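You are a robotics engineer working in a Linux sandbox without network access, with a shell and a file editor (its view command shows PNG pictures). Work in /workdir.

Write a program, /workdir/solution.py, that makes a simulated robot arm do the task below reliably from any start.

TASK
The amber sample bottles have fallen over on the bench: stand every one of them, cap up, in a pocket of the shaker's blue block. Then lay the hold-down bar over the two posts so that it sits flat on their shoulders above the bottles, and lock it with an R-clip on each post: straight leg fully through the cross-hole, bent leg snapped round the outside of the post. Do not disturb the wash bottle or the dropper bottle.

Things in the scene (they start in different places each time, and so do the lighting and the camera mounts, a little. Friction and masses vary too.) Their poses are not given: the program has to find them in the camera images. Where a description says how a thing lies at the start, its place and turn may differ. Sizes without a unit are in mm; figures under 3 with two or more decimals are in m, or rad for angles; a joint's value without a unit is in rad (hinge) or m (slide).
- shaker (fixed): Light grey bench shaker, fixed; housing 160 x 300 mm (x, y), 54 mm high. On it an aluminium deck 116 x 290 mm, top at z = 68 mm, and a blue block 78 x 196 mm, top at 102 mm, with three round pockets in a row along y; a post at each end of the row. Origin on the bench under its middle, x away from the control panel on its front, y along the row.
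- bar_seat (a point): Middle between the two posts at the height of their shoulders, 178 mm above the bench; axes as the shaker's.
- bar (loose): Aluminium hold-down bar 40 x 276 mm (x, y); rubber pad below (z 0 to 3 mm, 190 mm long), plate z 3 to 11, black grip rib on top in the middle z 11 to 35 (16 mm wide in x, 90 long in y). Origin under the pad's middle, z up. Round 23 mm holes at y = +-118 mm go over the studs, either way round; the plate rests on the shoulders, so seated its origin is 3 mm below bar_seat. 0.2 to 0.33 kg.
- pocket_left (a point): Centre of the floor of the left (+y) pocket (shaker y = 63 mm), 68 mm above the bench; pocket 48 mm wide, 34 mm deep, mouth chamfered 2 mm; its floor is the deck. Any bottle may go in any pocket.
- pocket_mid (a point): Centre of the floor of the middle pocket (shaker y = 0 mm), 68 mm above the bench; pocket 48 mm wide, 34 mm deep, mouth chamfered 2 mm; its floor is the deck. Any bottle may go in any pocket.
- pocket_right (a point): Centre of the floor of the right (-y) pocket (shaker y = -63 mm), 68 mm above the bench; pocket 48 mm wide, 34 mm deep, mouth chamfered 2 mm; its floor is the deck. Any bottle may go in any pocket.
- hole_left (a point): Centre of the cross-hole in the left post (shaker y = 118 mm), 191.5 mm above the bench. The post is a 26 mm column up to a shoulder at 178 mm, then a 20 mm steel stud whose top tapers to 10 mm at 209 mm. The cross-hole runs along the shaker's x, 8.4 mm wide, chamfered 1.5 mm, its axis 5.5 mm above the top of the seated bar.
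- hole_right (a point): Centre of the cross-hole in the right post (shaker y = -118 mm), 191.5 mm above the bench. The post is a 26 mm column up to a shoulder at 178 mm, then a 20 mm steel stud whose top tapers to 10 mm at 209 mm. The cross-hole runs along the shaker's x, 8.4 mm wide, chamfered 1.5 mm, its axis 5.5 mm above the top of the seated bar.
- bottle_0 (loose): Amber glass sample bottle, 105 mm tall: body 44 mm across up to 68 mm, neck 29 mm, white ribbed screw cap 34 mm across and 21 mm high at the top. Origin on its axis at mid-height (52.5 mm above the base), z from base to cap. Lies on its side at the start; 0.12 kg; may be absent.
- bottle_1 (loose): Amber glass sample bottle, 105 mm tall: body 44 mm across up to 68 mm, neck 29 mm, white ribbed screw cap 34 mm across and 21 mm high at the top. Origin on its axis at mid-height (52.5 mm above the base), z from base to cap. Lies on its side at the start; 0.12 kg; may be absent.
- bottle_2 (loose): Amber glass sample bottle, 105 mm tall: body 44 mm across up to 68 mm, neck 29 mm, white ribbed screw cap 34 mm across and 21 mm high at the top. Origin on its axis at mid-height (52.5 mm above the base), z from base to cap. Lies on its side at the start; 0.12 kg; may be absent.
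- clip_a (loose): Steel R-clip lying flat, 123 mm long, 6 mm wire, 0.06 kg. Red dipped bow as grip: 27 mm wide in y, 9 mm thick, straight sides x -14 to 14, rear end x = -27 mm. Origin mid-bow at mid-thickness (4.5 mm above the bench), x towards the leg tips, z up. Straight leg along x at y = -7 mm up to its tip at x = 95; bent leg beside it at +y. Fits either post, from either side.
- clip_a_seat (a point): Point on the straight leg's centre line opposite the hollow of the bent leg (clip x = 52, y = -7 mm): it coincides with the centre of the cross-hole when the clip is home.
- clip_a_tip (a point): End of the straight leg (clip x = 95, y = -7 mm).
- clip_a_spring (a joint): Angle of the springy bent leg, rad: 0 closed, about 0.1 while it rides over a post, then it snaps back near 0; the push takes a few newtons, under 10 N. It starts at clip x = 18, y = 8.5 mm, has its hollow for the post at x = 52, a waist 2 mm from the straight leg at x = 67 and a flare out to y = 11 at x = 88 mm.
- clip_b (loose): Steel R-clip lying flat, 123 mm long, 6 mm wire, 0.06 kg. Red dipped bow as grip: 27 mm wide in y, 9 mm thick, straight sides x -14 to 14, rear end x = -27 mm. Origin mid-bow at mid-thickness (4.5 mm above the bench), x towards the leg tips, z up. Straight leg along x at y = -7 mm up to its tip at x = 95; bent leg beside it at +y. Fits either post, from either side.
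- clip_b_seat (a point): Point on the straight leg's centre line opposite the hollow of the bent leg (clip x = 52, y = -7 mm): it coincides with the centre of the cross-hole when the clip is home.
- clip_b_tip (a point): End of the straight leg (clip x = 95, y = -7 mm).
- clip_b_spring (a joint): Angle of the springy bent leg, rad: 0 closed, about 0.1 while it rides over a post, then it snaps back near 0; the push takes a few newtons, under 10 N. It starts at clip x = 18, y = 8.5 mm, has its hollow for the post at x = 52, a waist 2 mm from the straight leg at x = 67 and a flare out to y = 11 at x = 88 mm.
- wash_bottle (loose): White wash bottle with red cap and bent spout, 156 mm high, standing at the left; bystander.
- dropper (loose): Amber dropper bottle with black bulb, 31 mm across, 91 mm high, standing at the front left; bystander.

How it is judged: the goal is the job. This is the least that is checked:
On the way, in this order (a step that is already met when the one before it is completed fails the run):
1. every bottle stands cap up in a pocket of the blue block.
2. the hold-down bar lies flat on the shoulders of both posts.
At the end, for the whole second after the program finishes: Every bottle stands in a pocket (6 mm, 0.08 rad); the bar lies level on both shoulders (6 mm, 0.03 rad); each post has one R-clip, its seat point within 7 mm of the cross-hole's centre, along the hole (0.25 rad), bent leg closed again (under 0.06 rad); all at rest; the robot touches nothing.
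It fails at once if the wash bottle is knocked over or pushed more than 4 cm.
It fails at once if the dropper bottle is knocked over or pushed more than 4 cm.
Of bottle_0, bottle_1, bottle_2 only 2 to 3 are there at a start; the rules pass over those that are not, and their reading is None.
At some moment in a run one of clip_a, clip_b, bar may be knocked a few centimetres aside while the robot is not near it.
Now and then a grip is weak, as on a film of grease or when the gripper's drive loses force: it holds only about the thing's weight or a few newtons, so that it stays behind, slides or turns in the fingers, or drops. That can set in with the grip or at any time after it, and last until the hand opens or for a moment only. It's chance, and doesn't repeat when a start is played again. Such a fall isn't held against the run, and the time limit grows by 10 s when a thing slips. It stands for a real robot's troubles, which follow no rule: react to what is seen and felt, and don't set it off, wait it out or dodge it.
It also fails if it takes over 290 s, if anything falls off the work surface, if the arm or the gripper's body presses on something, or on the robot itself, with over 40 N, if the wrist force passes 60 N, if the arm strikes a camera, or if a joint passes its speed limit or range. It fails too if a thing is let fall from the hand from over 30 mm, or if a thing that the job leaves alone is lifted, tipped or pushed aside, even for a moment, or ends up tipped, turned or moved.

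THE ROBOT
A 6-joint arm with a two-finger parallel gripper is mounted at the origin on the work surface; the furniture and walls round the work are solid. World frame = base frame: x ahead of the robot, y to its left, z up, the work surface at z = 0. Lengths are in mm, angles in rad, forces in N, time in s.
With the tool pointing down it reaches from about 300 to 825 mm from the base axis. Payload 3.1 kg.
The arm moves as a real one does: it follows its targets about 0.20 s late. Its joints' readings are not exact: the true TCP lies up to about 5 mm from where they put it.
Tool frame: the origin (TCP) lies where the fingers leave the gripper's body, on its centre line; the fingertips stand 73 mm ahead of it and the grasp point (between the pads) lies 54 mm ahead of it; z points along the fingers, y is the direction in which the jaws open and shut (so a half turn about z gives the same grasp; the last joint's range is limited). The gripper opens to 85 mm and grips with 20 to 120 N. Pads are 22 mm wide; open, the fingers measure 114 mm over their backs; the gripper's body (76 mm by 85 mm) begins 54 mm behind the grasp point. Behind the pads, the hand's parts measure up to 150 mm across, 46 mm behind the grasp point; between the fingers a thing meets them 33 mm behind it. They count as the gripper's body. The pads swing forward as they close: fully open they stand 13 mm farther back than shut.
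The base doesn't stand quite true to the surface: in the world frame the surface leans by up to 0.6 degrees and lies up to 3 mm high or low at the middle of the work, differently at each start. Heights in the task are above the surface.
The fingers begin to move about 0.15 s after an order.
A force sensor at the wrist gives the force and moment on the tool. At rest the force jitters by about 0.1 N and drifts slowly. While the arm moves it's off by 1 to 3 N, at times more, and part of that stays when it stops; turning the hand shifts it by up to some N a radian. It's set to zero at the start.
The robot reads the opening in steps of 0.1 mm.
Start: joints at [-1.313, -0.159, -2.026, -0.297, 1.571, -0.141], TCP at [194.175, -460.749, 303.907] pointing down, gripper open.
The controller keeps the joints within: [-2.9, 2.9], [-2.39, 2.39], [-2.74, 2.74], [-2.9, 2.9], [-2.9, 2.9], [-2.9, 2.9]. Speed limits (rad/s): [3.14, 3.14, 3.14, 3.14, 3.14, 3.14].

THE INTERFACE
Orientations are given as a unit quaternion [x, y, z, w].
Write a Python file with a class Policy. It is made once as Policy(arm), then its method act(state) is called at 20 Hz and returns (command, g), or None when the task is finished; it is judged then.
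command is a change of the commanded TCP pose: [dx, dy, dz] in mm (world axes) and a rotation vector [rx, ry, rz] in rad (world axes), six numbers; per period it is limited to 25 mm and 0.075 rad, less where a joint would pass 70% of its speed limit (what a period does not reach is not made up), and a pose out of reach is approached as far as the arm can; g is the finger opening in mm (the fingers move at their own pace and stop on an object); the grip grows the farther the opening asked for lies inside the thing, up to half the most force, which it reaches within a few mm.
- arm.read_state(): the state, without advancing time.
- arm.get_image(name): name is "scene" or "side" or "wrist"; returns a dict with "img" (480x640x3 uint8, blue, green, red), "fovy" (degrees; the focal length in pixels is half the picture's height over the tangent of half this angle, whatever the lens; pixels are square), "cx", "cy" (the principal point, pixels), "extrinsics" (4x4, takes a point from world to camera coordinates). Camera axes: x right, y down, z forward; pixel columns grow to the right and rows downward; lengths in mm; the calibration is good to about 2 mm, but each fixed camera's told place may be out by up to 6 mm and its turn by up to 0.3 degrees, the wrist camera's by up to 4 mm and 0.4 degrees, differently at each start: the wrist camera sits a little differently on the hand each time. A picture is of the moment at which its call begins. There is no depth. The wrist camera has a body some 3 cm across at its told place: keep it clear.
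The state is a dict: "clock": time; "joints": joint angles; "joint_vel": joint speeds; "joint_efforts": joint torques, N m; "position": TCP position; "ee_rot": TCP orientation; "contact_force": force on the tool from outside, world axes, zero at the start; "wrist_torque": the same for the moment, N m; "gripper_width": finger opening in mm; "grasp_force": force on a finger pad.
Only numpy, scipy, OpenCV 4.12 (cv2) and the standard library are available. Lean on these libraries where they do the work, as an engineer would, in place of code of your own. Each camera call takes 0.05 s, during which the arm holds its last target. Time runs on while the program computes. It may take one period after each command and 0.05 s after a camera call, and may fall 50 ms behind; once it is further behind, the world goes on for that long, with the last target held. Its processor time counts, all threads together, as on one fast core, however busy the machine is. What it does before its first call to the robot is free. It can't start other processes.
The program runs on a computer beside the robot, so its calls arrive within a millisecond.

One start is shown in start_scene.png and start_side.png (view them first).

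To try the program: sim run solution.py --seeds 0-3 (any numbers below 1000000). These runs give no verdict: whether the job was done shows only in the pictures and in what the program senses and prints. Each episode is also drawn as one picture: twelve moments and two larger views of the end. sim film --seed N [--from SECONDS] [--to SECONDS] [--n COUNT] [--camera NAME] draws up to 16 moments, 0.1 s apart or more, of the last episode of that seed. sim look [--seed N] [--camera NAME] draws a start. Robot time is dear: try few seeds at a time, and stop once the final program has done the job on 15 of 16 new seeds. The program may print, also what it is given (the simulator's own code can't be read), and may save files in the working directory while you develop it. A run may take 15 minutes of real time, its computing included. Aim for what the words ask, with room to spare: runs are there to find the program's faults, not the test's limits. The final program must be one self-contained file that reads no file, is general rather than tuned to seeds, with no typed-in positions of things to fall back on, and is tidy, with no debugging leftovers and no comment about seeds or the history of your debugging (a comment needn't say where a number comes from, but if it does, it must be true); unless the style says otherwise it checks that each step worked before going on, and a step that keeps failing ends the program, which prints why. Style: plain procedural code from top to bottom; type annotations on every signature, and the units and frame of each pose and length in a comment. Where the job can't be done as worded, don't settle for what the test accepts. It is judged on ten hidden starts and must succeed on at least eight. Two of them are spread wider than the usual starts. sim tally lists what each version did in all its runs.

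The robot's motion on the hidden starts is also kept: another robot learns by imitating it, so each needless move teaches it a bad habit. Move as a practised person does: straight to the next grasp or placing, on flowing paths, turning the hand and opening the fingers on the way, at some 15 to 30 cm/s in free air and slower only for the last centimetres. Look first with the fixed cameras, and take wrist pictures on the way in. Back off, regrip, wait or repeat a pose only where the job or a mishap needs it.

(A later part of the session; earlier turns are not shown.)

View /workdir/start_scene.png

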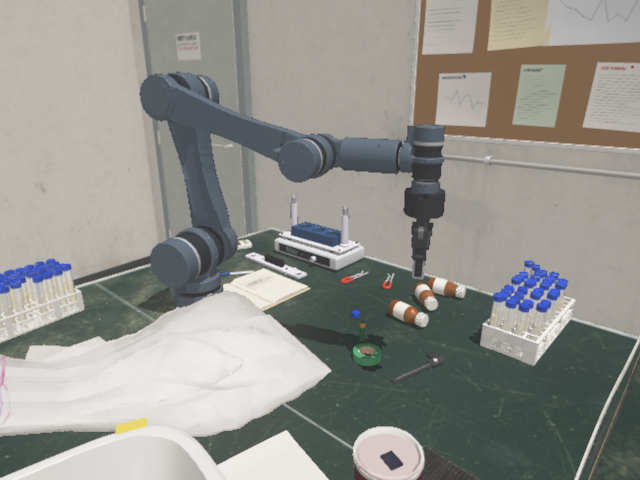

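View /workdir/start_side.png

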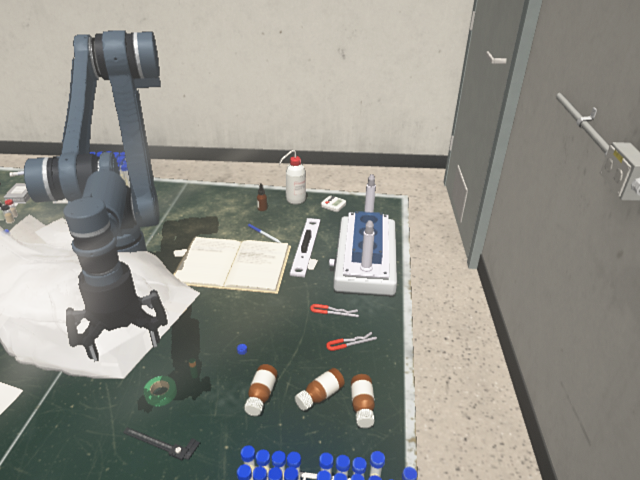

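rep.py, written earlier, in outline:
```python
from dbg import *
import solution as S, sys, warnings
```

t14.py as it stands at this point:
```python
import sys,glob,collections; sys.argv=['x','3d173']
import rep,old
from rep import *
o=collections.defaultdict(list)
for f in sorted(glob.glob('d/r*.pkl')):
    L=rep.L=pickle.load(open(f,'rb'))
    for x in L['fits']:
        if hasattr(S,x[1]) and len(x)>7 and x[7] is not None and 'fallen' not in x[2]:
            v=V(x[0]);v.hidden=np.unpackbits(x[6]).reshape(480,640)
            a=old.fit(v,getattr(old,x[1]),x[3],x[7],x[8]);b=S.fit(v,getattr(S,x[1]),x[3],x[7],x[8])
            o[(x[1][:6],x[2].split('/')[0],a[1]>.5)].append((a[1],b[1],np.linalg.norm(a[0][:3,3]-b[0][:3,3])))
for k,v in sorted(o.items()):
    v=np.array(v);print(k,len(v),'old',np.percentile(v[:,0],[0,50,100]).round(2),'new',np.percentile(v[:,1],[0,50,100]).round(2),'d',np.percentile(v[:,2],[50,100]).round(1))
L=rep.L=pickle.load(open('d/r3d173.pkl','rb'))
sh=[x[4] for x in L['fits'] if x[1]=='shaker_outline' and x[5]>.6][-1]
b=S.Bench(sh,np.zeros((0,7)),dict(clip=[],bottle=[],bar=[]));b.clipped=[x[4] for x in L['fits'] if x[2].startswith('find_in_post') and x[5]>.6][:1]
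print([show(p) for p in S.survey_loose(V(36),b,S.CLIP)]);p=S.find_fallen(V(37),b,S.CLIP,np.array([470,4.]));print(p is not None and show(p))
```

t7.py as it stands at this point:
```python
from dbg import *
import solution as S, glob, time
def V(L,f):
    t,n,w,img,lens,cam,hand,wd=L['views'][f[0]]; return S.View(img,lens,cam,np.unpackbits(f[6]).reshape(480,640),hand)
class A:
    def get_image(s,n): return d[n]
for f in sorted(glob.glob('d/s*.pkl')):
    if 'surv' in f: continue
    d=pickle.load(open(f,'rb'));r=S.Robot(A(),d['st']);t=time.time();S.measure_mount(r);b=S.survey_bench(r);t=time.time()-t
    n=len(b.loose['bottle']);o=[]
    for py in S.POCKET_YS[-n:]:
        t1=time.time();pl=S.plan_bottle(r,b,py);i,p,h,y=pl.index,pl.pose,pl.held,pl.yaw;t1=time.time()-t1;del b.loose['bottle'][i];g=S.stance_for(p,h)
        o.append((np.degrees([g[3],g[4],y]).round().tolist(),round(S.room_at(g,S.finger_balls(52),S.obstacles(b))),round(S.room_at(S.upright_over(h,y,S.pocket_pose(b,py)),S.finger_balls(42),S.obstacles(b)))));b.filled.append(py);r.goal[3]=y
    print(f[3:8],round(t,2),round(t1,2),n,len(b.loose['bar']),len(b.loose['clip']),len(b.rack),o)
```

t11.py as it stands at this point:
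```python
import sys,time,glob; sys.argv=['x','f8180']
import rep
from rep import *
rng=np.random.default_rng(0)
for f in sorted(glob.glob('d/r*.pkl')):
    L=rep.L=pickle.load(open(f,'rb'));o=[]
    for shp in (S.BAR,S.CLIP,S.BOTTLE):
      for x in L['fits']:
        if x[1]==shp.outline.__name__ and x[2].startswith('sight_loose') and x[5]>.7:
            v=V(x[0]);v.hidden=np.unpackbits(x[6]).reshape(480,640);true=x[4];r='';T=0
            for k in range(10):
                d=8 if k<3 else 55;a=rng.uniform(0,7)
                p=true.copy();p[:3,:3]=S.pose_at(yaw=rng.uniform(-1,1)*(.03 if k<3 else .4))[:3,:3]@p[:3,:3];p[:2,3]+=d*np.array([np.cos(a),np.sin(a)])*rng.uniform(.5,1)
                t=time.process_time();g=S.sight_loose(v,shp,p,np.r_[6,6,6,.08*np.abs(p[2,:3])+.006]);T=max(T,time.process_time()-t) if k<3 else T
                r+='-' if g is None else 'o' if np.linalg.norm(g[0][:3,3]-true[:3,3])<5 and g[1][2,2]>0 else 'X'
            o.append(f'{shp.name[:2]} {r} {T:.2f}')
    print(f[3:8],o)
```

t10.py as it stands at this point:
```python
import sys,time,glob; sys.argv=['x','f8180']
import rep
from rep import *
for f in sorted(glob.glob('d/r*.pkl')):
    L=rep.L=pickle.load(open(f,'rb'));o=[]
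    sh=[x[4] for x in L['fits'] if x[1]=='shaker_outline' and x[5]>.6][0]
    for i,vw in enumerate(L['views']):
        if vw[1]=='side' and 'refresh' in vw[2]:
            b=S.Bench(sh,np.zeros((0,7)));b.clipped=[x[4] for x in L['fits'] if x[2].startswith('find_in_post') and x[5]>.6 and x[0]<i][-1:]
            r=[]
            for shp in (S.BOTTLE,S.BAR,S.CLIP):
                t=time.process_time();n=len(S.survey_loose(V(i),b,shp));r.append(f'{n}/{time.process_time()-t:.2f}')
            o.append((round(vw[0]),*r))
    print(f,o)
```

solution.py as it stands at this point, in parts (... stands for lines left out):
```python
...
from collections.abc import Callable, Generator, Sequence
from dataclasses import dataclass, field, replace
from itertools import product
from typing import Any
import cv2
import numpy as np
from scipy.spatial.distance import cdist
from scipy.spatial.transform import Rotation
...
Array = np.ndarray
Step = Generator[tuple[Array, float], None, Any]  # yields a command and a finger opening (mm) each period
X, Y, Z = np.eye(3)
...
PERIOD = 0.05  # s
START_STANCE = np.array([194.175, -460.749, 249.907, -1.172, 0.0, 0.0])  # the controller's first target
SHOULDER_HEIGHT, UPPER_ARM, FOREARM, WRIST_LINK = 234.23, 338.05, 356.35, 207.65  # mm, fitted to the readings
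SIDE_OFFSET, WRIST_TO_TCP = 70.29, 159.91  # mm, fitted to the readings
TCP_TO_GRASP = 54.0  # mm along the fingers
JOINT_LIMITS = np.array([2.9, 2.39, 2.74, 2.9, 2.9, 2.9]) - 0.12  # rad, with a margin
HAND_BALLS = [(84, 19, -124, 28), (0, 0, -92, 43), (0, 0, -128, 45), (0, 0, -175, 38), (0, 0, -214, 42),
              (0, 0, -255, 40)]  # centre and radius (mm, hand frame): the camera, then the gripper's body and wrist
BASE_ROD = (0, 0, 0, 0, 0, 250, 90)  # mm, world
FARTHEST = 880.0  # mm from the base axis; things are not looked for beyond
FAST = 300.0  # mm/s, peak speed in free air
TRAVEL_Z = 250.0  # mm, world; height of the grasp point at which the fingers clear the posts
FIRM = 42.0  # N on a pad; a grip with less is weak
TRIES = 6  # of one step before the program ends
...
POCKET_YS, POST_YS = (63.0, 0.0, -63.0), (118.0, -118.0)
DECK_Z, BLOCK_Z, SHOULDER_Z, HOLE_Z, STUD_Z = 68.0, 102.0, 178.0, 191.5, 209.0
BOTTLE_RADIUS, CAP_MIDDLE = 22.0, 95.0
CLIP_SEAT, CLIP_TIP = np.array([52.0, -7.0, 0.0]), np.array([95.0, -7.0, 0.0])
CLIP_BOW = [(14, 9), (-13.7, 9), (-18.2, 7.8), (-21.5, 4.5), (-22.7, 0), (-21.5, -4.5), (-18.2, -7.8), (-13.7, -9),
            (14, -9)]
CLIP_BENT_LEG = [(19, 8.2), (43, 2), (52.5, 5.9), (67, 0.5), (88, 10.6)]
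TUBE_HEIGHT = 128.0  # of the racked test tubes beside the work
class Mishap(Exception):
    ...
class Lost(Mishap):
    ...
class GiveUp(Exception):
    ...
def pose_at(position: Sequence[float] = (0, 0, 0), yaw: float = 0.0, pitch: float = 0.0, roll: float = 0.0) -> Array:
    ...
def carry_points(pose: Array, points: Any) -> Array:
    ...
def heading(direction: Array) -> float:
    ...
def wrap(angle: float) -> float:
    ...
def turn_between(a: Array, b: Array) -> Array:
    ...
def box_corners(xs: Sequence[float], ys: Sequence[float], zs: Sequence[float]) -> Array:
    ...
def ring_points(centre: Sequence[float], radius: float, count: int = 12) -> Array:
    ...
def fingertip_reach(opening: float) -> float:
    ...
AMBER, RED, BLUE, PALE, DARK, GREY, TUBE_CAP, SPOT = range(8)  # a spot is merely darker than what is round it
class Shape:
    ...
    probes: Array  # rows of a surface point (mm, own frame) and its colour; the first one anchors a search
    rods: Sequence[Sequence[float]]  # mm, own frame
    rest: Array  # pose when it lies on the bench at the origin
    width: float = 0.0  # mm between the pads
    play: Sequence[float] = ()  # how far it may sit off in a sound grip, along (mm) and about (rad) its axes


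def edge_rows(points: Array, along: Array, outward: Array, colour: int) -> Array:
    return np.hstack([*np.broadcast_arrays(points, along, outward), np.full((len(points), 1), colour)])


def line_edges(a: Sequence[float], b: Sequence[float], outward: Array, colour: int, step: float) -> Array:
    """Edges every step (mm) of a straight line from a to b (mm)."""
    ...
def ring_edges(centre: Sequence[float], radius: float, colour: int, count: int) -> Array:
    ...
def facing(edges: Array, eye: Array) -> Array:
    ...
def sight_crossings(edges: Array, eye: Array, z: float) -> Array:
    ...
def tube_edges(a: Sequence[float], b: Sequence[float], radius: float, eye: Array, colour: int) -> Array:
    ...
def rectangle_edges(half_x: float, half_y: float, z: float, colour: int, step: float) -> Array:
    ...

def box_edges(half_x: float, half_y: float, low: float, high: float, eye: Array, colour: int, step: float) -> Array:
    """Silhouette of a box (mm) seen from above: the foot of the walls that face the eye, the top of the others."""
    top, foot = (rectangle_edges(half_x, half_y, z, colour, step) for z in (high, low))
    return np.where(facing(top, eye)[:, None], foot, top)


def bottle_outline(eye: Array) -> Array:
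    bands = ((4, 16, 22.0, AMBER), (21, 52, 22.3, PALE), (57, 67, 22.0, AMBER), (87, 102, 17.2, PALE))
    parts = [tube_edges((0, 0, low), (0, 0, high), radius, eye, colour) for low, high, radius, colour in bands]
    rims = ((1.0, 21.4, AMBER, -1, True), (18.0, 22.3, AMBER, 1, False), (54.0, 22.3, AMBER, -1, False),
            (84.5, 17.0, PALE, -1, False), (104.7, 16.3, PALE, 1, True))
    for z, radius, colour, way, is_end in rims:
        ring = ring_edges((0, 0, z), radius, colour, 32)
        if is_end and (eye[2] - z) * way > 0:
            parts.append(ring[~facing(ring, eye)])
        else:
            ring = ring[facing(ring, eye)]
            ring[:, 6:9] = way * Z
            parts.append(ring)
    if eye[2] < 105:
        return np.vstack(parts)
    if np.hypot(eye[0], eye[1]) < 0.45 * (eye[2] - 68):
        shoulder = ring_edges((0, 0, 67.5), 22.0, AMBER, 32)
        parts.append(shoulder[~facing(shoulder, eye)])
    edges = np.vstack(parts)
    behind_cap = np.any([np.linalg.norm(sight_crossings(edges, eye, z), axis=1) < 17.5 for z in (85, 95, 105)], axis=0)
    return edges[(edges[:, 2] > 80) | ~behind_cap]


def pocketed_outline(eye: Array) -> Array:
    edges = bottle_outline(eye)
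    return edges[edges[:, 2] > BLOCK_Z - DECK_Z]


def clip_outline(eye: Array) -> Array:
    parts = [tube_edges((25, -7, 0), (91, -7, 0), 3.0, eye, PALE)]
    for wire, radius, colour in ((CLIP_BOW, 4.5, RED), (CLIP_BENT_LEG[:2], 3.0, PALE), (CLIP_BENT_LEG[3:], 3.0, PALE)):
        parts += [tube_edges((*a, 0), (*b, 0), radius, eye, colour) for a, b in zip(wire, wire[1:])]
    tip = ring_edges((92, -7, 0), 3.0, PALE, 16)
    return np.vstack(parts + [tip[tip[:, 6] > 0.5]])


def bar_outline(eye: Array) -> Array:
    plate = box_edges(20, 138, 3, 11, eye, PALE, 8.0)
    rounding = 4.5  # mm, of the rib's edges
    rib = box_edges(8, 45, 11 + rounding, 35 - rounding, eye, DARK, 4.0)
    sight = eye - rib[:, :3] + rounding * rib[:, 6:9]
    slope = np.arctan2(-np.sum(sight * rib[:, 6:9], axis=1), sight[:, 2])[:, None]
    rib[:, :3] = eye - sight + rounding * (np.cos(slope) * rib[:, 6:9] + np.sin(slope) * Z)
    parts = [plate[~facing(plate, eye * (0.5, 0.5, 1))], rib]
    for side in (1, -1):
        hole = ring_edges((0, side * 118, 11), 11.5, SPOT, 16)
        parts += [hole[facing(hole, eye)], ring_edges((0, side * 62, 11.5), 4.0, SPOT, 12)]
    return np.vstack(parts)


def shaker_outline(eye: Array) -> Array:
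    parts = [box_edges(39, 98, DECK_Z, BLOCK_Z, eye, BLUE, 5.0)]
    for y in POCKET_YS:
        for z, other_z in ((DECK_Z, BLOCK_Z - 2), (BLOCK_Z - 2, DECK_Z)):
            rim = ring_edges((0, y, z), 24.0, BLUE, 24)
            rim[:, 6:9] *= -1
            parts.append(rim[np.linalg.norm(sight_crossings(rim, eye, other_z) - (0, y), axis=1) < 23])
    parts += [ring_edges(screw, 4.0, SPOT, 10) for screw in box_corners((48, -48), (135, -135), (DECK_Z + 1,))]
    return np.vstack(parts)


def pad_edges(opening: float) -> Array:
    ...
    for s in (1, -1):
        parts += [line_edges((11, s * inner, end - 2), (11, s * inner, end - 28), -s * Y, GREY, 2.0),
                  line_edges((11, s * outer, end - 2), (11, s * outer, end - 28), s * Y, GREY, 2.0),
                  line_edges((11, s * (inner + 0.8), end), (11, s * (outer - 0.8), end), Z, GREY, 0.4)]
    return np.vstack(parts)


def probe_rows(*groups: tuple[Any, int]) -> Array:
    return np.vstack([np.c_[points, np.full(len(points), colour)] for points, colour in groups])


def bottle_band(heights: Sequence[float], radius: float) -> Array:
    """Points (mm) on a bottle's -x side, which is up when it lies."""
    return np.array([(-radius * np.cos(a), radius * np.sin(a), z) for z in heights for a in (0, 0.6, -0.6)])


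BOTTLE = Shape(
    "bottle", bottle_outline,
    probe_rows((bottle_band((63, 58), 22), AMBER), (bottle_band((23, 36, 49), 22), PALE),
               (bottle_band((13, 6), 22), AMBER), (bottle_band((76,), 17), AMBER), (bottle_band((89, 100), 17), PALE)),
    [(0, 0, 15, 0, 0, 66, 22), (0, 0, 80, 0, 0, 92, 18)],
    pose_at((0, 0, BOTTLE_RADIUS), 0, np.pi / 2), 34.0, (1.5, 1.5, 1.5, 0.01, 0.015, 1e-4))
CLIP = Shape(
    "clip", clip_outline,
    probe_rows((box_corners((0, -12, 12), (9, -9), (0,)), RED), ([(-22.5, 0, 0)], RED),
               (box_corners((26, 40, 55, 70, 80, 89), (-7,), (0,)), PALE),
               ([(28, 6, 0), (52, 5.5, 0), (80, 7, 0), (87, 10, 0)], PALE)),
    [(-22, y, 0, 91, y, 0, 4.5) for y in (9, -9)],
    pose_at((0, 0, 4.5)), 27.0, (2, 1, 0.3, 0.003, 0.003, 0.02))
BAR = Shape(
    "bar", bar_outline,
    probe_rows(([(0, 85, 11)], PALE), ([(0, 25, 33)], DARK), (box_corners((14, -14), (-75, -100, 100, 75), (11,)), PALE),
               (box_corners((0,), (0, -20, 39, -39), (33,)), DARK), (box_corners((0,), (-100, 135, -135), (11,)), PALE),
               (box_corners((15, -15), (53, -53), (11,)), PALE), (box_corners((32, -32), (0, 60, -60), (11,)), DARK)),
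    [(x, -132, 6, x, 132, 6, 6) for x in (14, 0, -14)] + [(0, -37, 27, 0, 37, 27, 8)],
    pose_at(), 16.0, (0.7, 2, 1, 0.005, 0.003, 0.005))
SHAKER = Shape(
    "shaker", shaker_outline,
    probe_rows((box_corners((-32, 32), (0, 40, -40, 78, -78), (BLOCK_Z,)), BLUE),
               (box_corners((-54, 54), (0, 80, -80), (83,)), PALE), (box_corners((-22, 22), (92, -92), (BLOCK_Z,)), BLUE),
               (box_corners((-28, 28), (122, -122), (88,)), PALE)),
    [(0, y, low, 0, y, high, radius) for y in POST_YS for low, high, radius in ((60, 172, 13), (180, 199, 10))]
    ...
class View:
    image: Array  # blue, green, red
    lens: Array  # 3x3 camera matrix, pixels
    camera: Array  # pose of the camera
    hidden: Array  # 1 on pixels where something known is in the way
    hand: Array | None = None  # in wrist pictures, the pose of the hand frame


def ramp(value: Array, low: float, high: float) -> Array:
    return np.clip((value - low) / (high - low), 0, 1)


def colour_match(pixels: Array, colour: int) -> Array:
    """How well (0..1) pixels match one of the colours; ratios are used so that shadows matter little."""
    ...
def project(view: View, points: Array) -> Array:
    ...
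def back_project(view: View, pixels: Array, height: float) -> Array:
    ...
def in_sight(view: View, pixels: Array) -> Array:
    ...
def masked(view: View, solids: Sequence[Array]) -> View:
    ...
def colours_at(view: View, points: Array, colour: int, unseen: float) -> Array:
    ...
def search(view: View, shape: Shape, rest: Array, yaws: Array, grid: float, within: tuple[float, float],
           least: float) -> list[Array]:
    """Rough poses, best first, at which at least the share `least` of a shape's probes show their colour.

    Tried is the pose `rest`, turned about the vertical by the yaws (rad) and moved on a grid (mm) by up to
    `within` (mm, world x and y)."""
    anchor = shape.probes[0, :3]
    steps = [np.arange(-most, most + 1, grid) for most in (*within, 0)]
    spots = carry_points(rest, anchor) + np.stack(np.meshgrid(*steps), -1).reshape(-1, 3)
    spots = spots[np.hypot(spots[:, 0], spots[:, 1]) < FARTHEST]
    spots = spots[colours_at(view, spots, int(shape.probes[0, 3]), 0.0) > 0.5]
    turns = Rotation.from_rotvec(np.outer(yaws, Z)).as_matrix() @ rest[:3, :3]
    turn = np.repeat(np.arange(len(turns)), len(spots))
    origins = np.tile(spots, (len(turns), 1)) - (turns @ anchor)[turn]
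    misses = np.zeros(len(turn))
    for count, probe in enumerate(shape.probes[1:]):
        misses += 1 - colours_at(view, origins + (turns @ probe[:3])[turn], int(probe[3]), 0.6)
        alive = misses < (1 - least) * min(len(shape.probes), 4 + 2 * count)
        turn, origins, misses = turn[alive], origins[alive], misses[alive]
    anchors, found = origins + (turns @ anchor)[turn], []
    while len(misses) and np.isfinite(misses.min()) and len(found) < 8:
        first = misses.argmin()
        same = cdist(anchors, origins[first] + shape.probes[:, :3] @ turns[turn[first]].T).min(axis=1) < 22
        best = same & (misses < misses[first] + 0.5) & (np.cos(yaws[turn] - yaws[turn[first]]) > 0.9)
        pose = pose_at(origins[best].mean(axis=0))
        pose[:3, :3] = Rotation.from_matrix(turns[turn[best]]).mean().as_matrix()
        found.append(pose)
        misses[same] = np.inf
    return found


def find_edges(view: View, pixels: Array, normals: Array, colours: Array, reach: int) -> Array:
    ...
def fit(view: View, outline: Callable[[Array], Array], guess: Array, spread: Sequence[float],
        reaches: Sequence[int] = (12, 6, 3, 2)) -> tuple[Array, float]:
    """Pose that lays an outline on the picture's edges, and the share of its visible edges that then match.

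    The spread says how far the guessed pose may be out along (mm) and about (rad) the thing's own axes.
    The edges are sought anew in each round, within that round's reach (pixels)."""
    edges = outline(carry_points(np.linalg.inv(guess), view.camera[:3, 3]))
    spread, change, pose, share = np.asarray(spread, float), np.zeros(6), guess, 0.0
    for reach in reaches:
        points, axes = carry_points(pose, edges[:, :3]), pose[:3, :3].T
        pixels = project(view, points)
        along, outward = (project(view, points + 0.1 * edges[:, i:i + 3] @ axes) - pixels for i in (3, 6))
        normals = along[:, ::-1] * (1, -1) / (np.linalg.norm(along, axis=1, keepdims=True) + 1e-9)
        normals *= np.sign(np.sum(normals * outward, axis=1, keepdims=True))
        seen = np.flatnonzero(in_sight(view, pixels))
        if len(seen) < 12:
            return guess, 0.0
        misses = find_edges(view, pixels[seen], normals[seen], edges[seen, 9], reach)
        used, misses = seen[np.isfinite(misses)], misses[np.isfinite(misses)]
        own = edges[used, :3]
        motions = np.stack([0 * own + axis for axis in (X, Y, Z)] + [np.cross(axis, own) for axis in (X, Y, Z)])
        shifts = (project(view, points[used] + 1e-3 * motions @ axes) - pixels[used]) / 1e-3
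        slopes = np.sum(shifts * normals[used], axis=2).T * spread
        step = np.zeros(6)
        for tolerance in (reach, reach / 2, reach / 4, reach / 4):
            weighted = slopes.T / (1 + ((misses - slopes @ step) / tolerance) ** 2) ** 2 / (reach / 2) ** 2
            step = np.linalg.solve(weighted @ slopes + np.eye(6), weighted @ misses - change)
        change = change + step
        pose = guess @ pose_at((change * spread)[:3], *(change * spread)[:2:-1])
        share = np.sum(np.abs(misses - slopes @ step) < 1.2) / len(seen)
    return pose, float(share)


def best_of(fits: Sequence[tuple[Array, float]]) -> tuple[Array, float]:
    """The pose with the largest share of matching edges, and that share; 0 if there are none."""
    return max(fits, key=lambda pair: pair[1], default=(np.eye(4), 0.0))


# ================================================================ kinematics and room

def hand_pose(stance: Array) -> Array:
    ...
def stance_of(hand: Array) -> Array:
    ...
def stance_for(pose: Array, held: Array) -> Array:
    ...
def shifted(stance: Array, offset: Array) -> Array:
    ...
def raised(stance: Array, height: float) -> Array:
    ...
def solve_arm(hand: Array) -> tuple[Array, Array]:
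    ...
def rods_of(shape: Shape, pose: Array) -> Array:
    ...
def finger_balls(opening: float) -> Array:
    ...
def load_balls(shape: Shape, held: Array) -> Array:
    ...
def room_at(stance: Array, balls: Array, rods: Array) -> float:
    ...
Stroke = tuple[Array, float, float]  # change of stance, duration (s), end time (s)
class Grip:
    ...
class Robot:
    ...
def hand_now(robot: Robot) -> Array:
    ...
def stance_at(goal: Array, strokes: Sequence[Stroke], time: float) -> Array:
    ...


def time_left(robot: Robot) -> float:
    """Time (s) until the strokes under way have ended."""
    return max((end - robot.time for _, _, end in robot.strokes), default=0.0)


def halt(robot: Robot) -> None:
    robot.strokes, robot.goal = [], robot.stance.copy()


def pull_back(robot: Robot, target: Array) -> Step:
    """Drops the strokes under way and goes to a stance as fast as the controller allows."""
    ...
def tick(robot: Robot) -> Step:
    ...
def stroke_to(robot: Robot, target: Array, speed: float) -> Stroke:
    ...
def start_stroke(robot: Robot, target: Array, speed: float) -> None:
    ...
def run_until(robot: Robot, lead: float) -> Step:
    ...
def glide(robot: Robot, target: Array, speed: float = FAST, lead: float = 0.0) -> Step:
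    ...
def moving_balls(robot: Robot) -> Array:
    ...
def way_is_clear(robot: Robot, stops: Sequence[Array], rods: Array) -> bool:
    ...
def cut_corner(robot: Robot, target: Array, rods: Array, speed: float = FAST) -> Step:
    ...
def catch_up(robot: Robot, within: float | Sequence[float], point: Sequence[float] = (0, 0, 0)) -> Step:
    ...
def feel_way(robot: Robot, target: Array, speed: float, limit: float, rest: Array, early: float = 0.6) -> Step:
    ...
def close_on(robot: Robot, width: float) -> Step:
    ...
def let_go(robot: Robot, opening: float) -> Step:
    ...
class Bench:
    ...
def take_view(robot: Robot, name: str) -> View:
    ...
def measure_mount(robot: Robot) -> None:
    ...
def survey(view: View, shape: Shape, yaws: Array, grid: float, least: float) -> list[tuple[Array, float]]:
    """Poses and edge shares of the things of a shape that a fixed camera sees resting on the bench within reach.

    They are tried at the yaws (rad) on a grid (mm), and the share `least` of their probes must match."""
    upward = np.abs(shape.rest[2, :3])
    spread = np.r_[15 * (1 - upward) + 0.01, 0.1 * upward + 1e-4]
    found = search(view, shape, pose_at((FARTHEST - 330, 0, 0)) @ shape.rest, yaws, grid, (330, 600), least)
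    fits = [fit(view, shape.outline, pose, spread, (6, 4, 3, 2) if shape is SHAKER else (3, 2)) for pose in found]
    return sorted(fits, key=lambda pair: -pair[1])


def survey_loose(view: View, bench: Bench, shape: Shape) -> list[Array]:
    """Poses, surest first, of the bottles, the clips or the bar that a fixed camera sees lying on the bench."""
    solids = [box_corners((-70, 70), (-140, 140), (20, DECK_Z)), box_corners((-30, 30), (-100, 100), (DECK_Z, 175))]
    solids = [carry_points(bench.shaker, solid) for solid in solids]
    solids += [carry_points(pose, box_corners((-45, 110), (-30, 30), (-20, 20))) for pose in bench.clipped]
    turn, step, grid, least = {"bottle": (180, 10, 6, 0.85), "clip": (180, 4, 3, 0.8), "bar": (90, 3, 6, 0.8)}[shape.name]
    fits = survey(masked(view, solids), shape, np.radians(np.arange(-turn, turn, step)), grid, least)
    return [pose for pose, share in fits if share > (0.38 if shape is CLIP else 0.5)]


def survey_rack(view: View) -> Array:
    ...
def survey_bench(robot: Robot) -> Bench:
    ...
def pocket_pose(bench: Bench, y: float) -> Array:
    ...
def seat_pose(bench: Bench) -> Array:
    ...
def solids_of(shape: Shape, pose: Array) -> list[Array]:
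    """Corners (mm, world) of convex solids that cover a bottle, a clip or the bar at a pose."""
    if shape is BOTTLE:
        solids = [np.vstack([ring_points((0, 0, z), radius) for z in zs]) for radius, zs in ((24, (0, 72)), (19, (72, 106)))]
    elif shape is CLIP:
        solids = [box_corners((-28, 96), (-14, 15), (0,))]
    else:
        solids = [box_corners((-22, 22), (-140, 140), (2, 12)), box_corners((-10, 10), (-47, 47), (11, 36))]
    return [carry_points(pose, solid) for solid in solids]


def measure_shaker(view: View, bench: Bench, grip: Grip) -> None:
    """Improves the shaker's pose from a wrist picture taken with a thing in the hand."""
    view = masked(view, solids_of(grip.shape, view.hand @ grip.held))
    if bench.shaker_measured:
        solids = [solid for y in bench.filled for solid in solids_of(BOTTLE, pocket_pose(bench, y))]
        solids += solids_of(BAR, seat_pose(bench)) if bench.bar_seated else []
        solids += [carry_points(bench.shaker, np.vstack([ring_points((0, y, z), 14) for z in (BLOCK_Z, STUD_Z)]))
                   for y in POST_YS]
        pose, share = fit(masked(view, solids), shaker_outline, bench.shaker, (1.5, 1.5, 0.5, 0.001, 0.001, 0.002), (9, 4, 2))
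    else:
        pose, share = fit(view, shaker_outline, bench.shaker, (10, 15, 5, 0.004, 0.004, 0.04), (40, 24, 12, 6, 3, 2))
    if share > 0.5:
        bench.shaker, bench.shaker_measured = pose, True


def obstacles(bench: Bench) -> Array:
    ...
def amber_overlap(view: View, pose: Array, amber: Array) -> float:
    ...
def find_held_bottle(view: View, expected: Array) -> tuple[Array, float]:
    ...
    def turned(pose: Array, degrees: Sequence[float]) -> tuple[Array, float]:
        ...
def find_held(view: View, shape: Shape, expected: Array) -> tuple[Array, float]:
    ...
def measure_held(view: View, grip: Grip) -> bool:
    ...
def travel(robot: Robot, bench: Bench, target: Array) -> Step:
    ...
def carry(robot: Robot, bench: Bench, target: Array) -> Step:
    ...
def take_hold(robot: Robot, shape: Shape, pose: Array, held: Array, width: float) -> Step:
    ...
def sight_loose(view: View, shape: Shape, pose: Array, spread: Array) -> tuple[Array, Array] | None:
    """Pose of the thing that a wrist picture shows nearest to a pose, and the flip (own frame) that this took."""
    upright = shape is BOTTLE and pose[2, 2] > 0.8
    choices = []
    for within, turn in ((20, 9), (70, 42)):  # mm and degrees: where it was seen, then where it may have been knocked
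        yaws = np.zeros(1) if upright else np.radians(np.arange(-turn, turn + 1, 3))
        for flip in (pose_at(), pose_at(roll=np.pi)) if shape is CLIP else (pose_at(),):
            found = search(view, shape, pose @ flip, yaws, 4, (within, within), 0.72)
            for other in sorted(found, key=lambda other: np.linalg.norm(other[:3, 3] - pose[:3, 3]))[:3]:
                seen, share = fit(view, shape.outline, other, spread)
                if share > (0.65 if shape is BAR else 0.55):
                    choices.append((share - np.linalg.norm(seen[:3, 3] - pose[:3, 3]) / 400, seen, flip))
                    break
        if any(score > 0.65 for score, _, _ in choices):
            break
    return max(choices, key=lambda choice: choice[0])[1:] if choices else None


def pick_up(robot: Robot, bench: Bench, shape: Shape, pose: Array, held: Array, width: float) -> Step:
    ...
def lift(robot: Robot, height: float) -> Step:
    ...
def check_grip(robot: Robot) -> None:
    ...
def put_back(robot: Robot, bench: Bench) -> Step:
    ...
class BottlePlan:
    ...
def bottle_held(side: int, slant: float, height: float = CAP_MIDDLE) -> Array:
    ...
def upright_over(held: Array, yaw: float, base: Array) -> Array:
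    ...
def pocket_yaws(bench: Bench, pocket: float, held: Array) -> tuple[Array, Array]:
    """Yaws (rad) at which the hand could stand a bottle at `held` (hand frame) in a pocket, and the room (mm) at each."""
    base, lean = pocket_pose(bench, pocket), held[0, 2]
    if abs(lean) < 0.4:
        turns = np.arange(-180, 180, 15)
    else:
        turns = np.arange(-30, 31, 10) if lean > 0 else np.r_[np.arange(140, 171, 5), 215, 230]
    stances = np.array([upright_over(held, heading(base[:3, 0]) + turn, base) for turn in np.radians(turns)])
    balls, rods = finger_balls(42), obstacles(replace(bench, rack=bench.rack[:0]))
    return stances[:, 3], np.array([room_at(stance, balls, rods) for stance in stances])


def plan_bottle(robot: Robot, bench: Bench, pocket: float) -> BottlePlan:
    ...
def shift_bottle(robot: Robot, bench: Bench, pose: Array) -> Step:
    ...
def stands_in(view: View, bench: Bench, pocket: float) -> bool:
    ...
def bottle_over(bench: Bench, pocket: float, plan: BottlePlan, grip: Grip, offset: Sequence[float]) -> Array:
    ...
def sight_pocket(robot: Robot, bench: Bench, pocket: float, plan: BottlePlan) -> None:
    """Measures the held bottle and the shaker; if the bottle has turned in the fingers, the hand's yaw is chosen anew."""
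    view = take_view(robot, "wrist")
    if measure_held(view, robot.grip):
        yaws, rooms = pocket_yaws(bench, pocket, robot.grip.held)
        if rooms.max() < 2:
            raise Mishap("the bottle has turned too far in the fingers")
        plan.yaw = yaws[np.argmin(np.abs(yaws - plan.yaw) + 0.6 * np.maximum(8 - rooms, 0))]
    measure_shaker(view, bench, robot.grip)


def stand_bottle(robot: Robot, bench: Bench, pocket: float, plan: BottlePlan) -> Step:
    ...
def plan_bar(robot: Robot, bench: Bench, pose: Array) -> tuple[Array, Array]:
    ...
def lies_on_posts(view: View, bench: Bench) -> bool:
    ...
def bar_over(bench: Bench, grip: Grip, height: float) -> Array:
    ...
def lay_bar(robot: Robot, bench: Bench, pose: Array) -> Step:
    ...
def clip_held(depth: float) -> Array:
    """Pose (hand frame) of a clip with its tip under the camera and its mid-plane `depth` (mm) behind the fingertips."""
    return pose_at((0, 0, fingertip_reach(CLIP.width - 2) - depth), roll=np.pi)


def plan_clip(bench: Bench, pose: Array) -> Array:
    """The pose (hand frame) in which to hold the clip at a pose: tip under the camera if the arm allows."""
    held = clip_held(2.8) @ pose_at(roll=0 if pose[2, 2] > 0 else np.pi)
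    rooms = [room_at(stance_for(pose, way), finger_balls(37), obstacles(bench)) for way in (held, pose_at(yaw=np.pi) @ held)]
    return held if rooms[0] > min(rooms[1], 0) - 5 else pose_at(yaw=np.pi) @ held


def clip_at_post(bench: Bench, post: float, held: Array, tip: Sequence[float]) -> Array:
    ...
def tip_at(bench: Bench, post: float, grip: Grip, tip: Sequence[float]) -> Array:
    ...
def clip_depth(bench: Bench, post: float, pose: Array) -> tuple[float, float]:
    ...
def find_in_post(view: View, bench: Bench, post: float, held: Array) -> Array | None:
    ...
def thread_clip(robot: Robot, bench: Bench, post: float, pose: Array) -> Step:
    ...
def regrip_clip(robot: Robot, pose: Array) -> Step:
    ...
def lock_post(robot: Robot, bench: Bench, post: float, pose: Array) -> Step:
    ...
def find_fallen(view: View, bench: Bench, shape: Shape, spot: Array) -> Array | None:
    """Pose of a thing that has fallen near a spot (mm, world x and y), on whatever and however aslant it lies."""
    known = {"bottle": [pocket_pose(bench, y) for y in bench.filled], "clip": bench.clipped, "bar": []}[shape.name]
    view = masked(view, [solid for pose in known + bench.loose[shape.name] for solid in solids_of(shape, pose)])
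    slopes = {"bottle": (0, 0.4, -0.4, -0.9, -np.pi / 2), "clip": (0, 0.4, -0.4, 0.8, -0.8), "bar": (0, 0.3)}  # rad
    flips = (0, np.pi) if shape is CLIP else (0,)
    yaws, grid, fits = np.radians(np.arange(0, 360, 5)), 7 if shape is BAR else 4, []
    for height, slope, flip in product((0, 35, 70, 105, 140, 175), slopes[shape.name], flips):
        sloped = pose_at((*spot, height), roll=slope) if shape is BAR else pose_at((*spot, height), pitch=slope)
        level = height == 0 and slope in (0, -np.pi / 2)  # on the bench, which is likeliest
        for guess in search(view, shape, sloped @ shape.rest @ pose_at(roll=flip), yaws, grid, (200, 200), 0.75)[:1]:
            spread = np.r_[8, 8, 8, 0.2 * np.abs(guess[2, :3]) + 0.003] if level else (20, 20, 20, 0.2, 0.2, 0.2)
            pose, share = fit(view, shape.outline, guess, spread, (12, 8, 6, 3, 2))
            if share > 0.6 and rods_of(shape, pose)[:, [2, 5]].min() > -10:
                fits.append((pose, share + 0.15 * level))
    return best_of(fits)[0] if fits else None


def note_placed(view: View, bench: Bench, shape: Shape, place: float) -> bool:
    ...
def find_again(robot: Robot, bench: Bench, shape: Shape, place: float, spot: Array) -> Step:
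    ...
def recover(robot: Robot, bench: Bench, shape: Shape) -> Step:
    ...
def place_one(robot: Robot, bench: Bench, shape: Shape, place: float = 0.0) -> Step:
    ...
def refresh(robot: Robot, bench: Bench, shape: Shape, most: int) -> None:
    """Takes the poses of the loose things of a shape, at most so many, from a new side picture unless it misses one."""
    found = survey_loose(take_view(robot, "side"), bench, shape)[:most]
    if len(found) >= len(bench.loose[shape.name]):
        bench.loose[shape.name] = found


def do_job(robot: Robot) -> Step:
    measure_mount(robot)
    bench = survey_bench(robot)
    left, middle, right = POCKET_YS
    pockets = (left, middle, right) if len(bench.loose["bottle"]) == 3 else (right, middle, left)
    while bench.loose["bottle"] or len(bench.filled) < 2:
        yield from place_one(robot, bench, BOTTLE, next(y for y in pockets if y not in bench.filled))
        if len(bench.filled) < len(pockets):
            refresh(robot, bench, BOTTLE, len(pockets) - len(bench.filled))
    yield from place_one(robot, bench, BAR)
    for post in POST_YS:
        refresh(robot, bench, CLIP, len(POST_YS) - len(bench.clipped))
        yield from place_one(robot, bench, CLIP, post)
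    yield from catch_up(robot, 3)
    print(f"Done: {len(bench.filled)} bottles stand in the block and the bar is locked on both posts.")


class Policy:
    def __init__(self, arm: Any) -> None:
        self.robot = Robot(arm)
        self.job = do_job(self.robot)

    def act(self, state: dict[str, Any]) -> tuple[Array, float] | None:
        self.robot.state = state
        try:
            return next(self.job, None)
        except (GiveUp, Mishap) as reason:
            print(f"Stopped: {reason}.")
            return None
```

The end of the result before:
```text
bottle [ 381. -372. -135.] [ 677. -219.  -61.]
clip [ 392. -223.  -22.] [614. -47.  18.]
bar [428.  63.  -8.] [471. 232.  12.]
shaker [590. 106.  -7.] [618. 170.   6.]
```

```bash
cd /workdir && cat > t16.py <<'E'
import sys,glob,collections; sys.argv=['x','3d173']
import rep
from rep import *
true=[f[4] for f in L['fits'] if f[0]==40][0];v=V(37);v.hidden=np.unpackbits([f for f in L['fits'] if f[0]==37][-1][6]).reshape(480,640)
print(show(true),[round(float(S.colours_at(v,S.carry_points(true,p[None,:3]),int(p[3]),.6)[0]),1) for p in S.CLIP.probes])
p,q=S.fit(v,S.clip_outline,true,(8,8,8,.003,.003,.2),(12,8,6,3,2));print(show(p),q)
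for g in (4,3):
  for st in (5,4,3):
    print(g,st,[show(p) for p in S.search(v,S.CLIP,S.pose_at((470,4,0))@S.CLIP.rest,np.radians(np.arange(0,360,st)),g,(200,200),.75)])
cv2.imwrite('a.png',draw(S,v,S.clip_outline,p,2))
E
python3 t16.py
```

```text
[417.04  -5.95   0.21  -4.14   0.04   0.01] [1.0, 1.0, 1.0, 1.0, 1.0, 1.0, 1.0, 1.0, 1.0, 1.0, 1.0, 1.0, 1.0, 1.0, 0.9, 0.9, 1.0]
[416.74  -4.99   0.58  -4.16   0.04   0.01] 0.905511811023622
4 5 [array([409.41,  -6.25,   4.5 , 166.67,   0.  ,   0.  ])]
4 4 [array([409.41,  -6.25,   4.5 , 166.67,   0.  ,   0.  ])]
4 3 [array([410.1 ,  -6.25,   4.5 , 166.5 ,   0.  ,   0.  ])]
3 5 [array([409.01,  -5.13,   4.5 , 163.75,   0.  ,   0.  ])]
3 4 [array([409.15,  -5.54,   4.5 , 164.8 ,   0.  ,   0.  ])]
3 3 [array([409.23,  -5.24,   4.5 , 163.71,   0.  ,   0.  ])]
```

```bash
cd /workdir && python3 - <<'E'
s=open('solution.py').read()
def rep(a,b):
    global s
    assert s.count(a)==1,(s.count(a),a)
    s=s.replace(a,b)
rep('''len(found) < 8:''','''len(found) < 12:''')
rep('''        best = same & (misses < misses[first] + 0.5) & (np.cos(yaws[turn] - yaws[turn[first]]) > 0.9)
''','''        same &= np.cos(yaws[turn] - yaws[turn[first]]) > 0.9
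        best = same & (misses < misses[first] + 0.5)
''')
rep('''    return sorted(fits, key=lambda pair: -pair[1])
''','''    distinct, taken = [], np.empty((0, 3))
    for pose, share in sorted(fits, key=lambda pair: -pair[1]):
        points = carry_points(pose, shape.probes[:, :3])
        if np.all(np.linalg.norm(taken - points[0], axis=1) > 16):
            distinct.append((pose, share))
            taken = np.vstack([taken, points])
    return distinct
''')
rep('''            found = search(view, shape, pose @ flip, yaws, 4, (within, within), 0.72)
            for other in sorted(found, key=lambda other: np.linalg.norm(other[:3, 3] - pose[:3, 3]))[:3]:
                seen, share = fit(view, shape.outline, other, spread)
                if share > (0.65 if shape is BAR else 0.55):
                    choices.append((share - np.linalg.norm(seen[:3, 3] - pose[:3, 3]) / 400, seen, flip))
                    break
''','''            for guess in search(view, shape, pose @ flip, yaws, 4, (within, within), 0.72)[:6]:
                seen, share = fit(view, shape.outline, guess, spread)
                if share > (0.65 if shape is BAR else 0.55):
                    choices.append((share - np.linalg.norm(seen[:3, 3] - pose[:3, 3]) / 400, seen, flip))
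''')
rep("(200, 200), 0.75)[:1]:","(200, 200), 0.75)[:6 if level else 2]:")
rep("        for guess in search(view, shape, sloped @ shape.rest @ pose_at(roll=flip), yaws, grid, (200, 200), 0.75)[:6 if level else 2]:",
"        found = search(view, shape, sloped @ shape.rest @ pose_at(roll=flip), yaws, grid, (200, 200), 0.75)\n        for guess in found if level else found[:2]:")
# tidy
rep('''    probe_rows(([(0, 85, 11)], PALE), ([(0, 25, 33)], DARK), (box_corners((14, -14), (-75, -100, 100, 75), (11,)), PALE),
''','''    probe_rows(([(0, 85, 11)], PALE), ([(0, 25, 33)], DARK),
               (box_corners((14, -14), (-75, -100, 100, 75), (11,)), PALE),
''')
rep('''(83,)), PALE), (box_corners((-22, 22)''','''(83,)), PALE),
               (box_corners((-22, 22)''')
rep('''    turn, step, grid, least = {"bottle": (180, 10, 6, 0.85), "clip": (180, 4, 3, 0.8), "bar": (90, 3, 6, 0.8)}[shape.name]
''','''    settings = {"bottle": (180, 10, 6, 0.85), "clip": (180, 4, 3, 0.8), "bar": (90, 3, 6, 0.8)}
    turn, step, grid, least = settings[shape.name]  # degrees, degrees, mm, share
''')
rep('''        solids = [np.vstack([ring_points((0, 0, z), radius) for z in zs]) for radius, zs in ((24, (0, 72)), (19, (72, 106)))]
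''','''        solids = [np.vstack([ring_points((0, 0, z), radius) for z in heights])
                  for radius, heights in ((24, (0, 72)), (19, (72, 106)))]
''')
rep('''        pose, share = fit(masked(view, solids), shaker_outline, bench.shaker, (1.5, 1.5, 0.5, 0.001, 0.001, 0.002), (9, 4, 2))
''','''        view = masked(view, solids)
        pose, share = fit(view, shaker_outline, bench.shaker, (1.5, 1.5, 0.5, 0.001, 0.001, 0.002), (9, 4, 2))
''')
rep('''"""Yaws (rad) at which the hand could stand a bottle at `held` (hand frame) in a pocket, and the room (mm) at each."""''',
'''"""Yaws (rad) at which the hand could stand a bottle in the pocket at y (mm, shaker frame), and their room (mm).

    `held` is the bottle's pose in the hand frame."""''')
rep('''"""Measures the held bottle and the shaker; if the bottle has turned in the fingers, the hand's yaw is chosen anew."""''',
'''"""Measures the held bottle and the shaker; if the bottle has turned in the fingers, the yaw is chosen anew."""''')
rep('''"""Pose (hand frame) of a clip with its tip under the camera and its mid-plane `depth` (mm) behind the fingertips."""''',
'''"""Pose (hand frame) of a clip with its tip under the camera, its mid-plane `depth` (mm) behind the fingertips."""''')
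rep('''    rooms = [room_at(stance_for(pose, way), finger_balls(37), obstacles(bench)) for way in (held, pose_at(yaw=np.pi) @ held)]
    return held if rooms[0] > min(rooms[1], 0) - 5 else pose_at(yaw=np.pi) @ held
''','''    ways = [held, pose_at(yaw=np.pi) @ held]
    rooms = [room_at(stance_for(pose, way), finger_balls(37), obstacles(bench)) for way in ways]
    return ways[0] if rooms[0] > min(rooms[1], 0) - 5 else ways[1]
''')
def doc(sig,d):
    rep(sig+'\n',sig+'\n    """'+d+'"""\n')
doc('def edge_rows(points: Array, along: Array, outward: Array, colour: int) -> Array:','Edges of one colour at some points (mm).')
doc('def bottle_outline(eye: Array) -> Array:',"Edges of a bottle's glass, label and cap, seen from the eye (mm).")
doc('def pocketed_outline(eye: Array) -> Array:',"Edges of a bottle that show above its pocket, seen from the eye (mm).")
doc('def clip_outline(eye: Array) -> Array:',"Edges of a clip's bow and legs, seen from the eye (mm).")
doc('def bar_outline(eye: Array) -> Array:',"Edges of the bar's plate, rib, holes and screws, seen from the eye (mm).")
doc('def shaker_outline(eye: Array) -> Array:',"Edges of the shaker's block, pockets and deck screws, seen from the eye (mm).")
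doc('def probe_rows(*groups: tuple[Any, int]) -> Array:',"Probes from groups of points (mm), each with its colour.")
doc('def ramp(value: Array, low: float, high: float) -> Array:',"0 at the value `low`, 1 at `high`, and linear between.")
doc('def halt(robot: Robot) -> None:',"Drops the strokes under way and stays in the stance last commanded.")
doc('def do_job(robot: Robot) -> Step:',"The whole job: the bottles, then the bar, then the clips.")
rep('''tuple[Array, float]:
        poses = [pose @''','''tuple[Array, float]:
        """The pose turned about its cap by that one of some angles (degrees) that agrees best, and how well."""
        poses = [pose @''')
rep('''tuple[Array, float] | None:
        self.robot.state = state''','''tuple[Array, float] | None:
        """The next change of the TCP's pose (mm and rad, world axes) and finger opening (mm); None at the end."""
        self.robot.state = state''')
open('solution.py','w').write(s)
E
awk 'length>120{print FILENAME":"NR": "$0}' solution.py; python3 t14.py | tail -2; python3 t7.py | cut -c1-30; python3 t11.py; python3 t10.py
```

```text
[array([421.9 , -15.75,   4.5 ,  -4.91,  -0.  ,  -0.  ])]
[417.11  -5.01   1.57  -4.14  -0.    -0.  ]
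0.pkl 1.23 0.05 2 1 2 94 [([-8
1.pkl 1.02 0.05 3 1 2 80 [([-6
1f354 0.77 0.04 3 1 2 68 [([-1
24618 0.84 0.04 2 1 2 82 [([-7
2ef6b 0.97 0.06 3 1 2 66 [([-7
52887 1.31 0.06 3 1 2 28 [([-9
60d1b 1.08 0.06 3 1 2 53 [([-7
621da 1.23 0.06 3 1 2 76 [([-8
632f2 1.23 0.07 3 1 2 70 [([-7
77a0d 1.23 0.06 3 1 2 92 [([-8
884a3 1.17 0.06 2 1 2 97 [([-1
89a1f 1.12 0.05 3 1 2 80 [([-6
cd861 0.91 0.03 2 1 2 30 [([-8
dc716 0.83 0.04 2 1 2 81 [([-9
09742 []
1c637 []
36ac0 ['ba oooooooooo 0.04', 'cl oooooooooo 0.04', 'cl oooooooooo 0.05', 'cl oooooooooo 0.06', 'bo oooooooooo 0.03', 'bo oooooooooo 0.03']
3801b ['ba oooooooooo 0.03', 'bo oooooooooo 0.02', 'bo oooooooooo 0.03', 'bo oooooooooo 0.03']
3d173 ['ba oooooooooo 0.03', 'cl oooooooooo 0.08', 'cl oooooooooo 0.10', 'cl oooooooooo 0.08', 'bo oooooooooo 0.06', 'bo oooooooooo 0.06', 'bo oooooooooo 0.03']
62973 ['ba oooooooooo 0.03', 'cl oooooooooo 0.06', 'cl oooooooooo 0.05', 'bo oooooooooo 0.03']
ca5e9 ['ba oooo-o-ooo 0.02', 'cl oooooooooo 0.04', 'cl oooooooooo 0.04', 'bo oooooooooo 0.02', 'bo oooooooooo 0.02', 'bo oooooooooo 0.02', 'bo oooooooooo 0.03', 'bo oooooooooo 0.03']
f8180 ['ba oooooooooo 0.03', 'cl oooooooooo 0.05', 'cl oooooooooo 0.04', 'bo oooooXoooo 0.03', 'bo oooooooooo 0.03', 'bo oooooooooo 0.03']
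d/r09742.pkl []
d/r1c637.pkl []
d/r36ac0.pkl [(10, '2/0.05', '1/1.86', '2/0.21'), (20, '1/0.07', '1/1.71', '2/0.16'), (37, '0/0.03', '0/1.50', '2/0.19'), (56, '0/0.04', '0/1.36', '1/0.21')]
d/r3801b.pkl [(9, '2/0.07', '1/1.83', '2/0.11'), (18, '1/0.05', '1/1.43', '2/0.13')]
d/r3d173.pkl [(8, '1/0.02', '1/1.50', '2/0.15'), (20, '0/0.02', '1/1.35', '2/0.12'), (26, '0/0.02', '0/1.32', '2/0.20'), (35, '0/0.03', '0/1.36', '1/0.14')]
d/r62973.pkl [(9, '1/0.03', '1/1.49', '2/0.16'), (23, '0/0.04', '1/1.47', '2/0.20'), (30, '0/0.03', '0/1.34', '2/0.13'), (39, '0/0.02', '0/1.17', '1/0.08')]
d/rca5e9.pkl [(9, '2/0.04', '1/1.32', '2/0.12'), (18, '1/0.04', '1/1.13', '2/0.13'), (53, '0/0.02', '0/1.22', '2/0.14'), (61, '0/0.02', '0/1.02', '1/0.10')]
d/rf8180.pkl [(9, '2/0.03', '1/1.29', '2/0.31'), (18, '1/0.06', '1/1.28', '2/0.25'), (36, '0/0.02', '0/1.14', '2/0.13'), (47, '0/0.02', '0/0.93', '1/0.11')]
```

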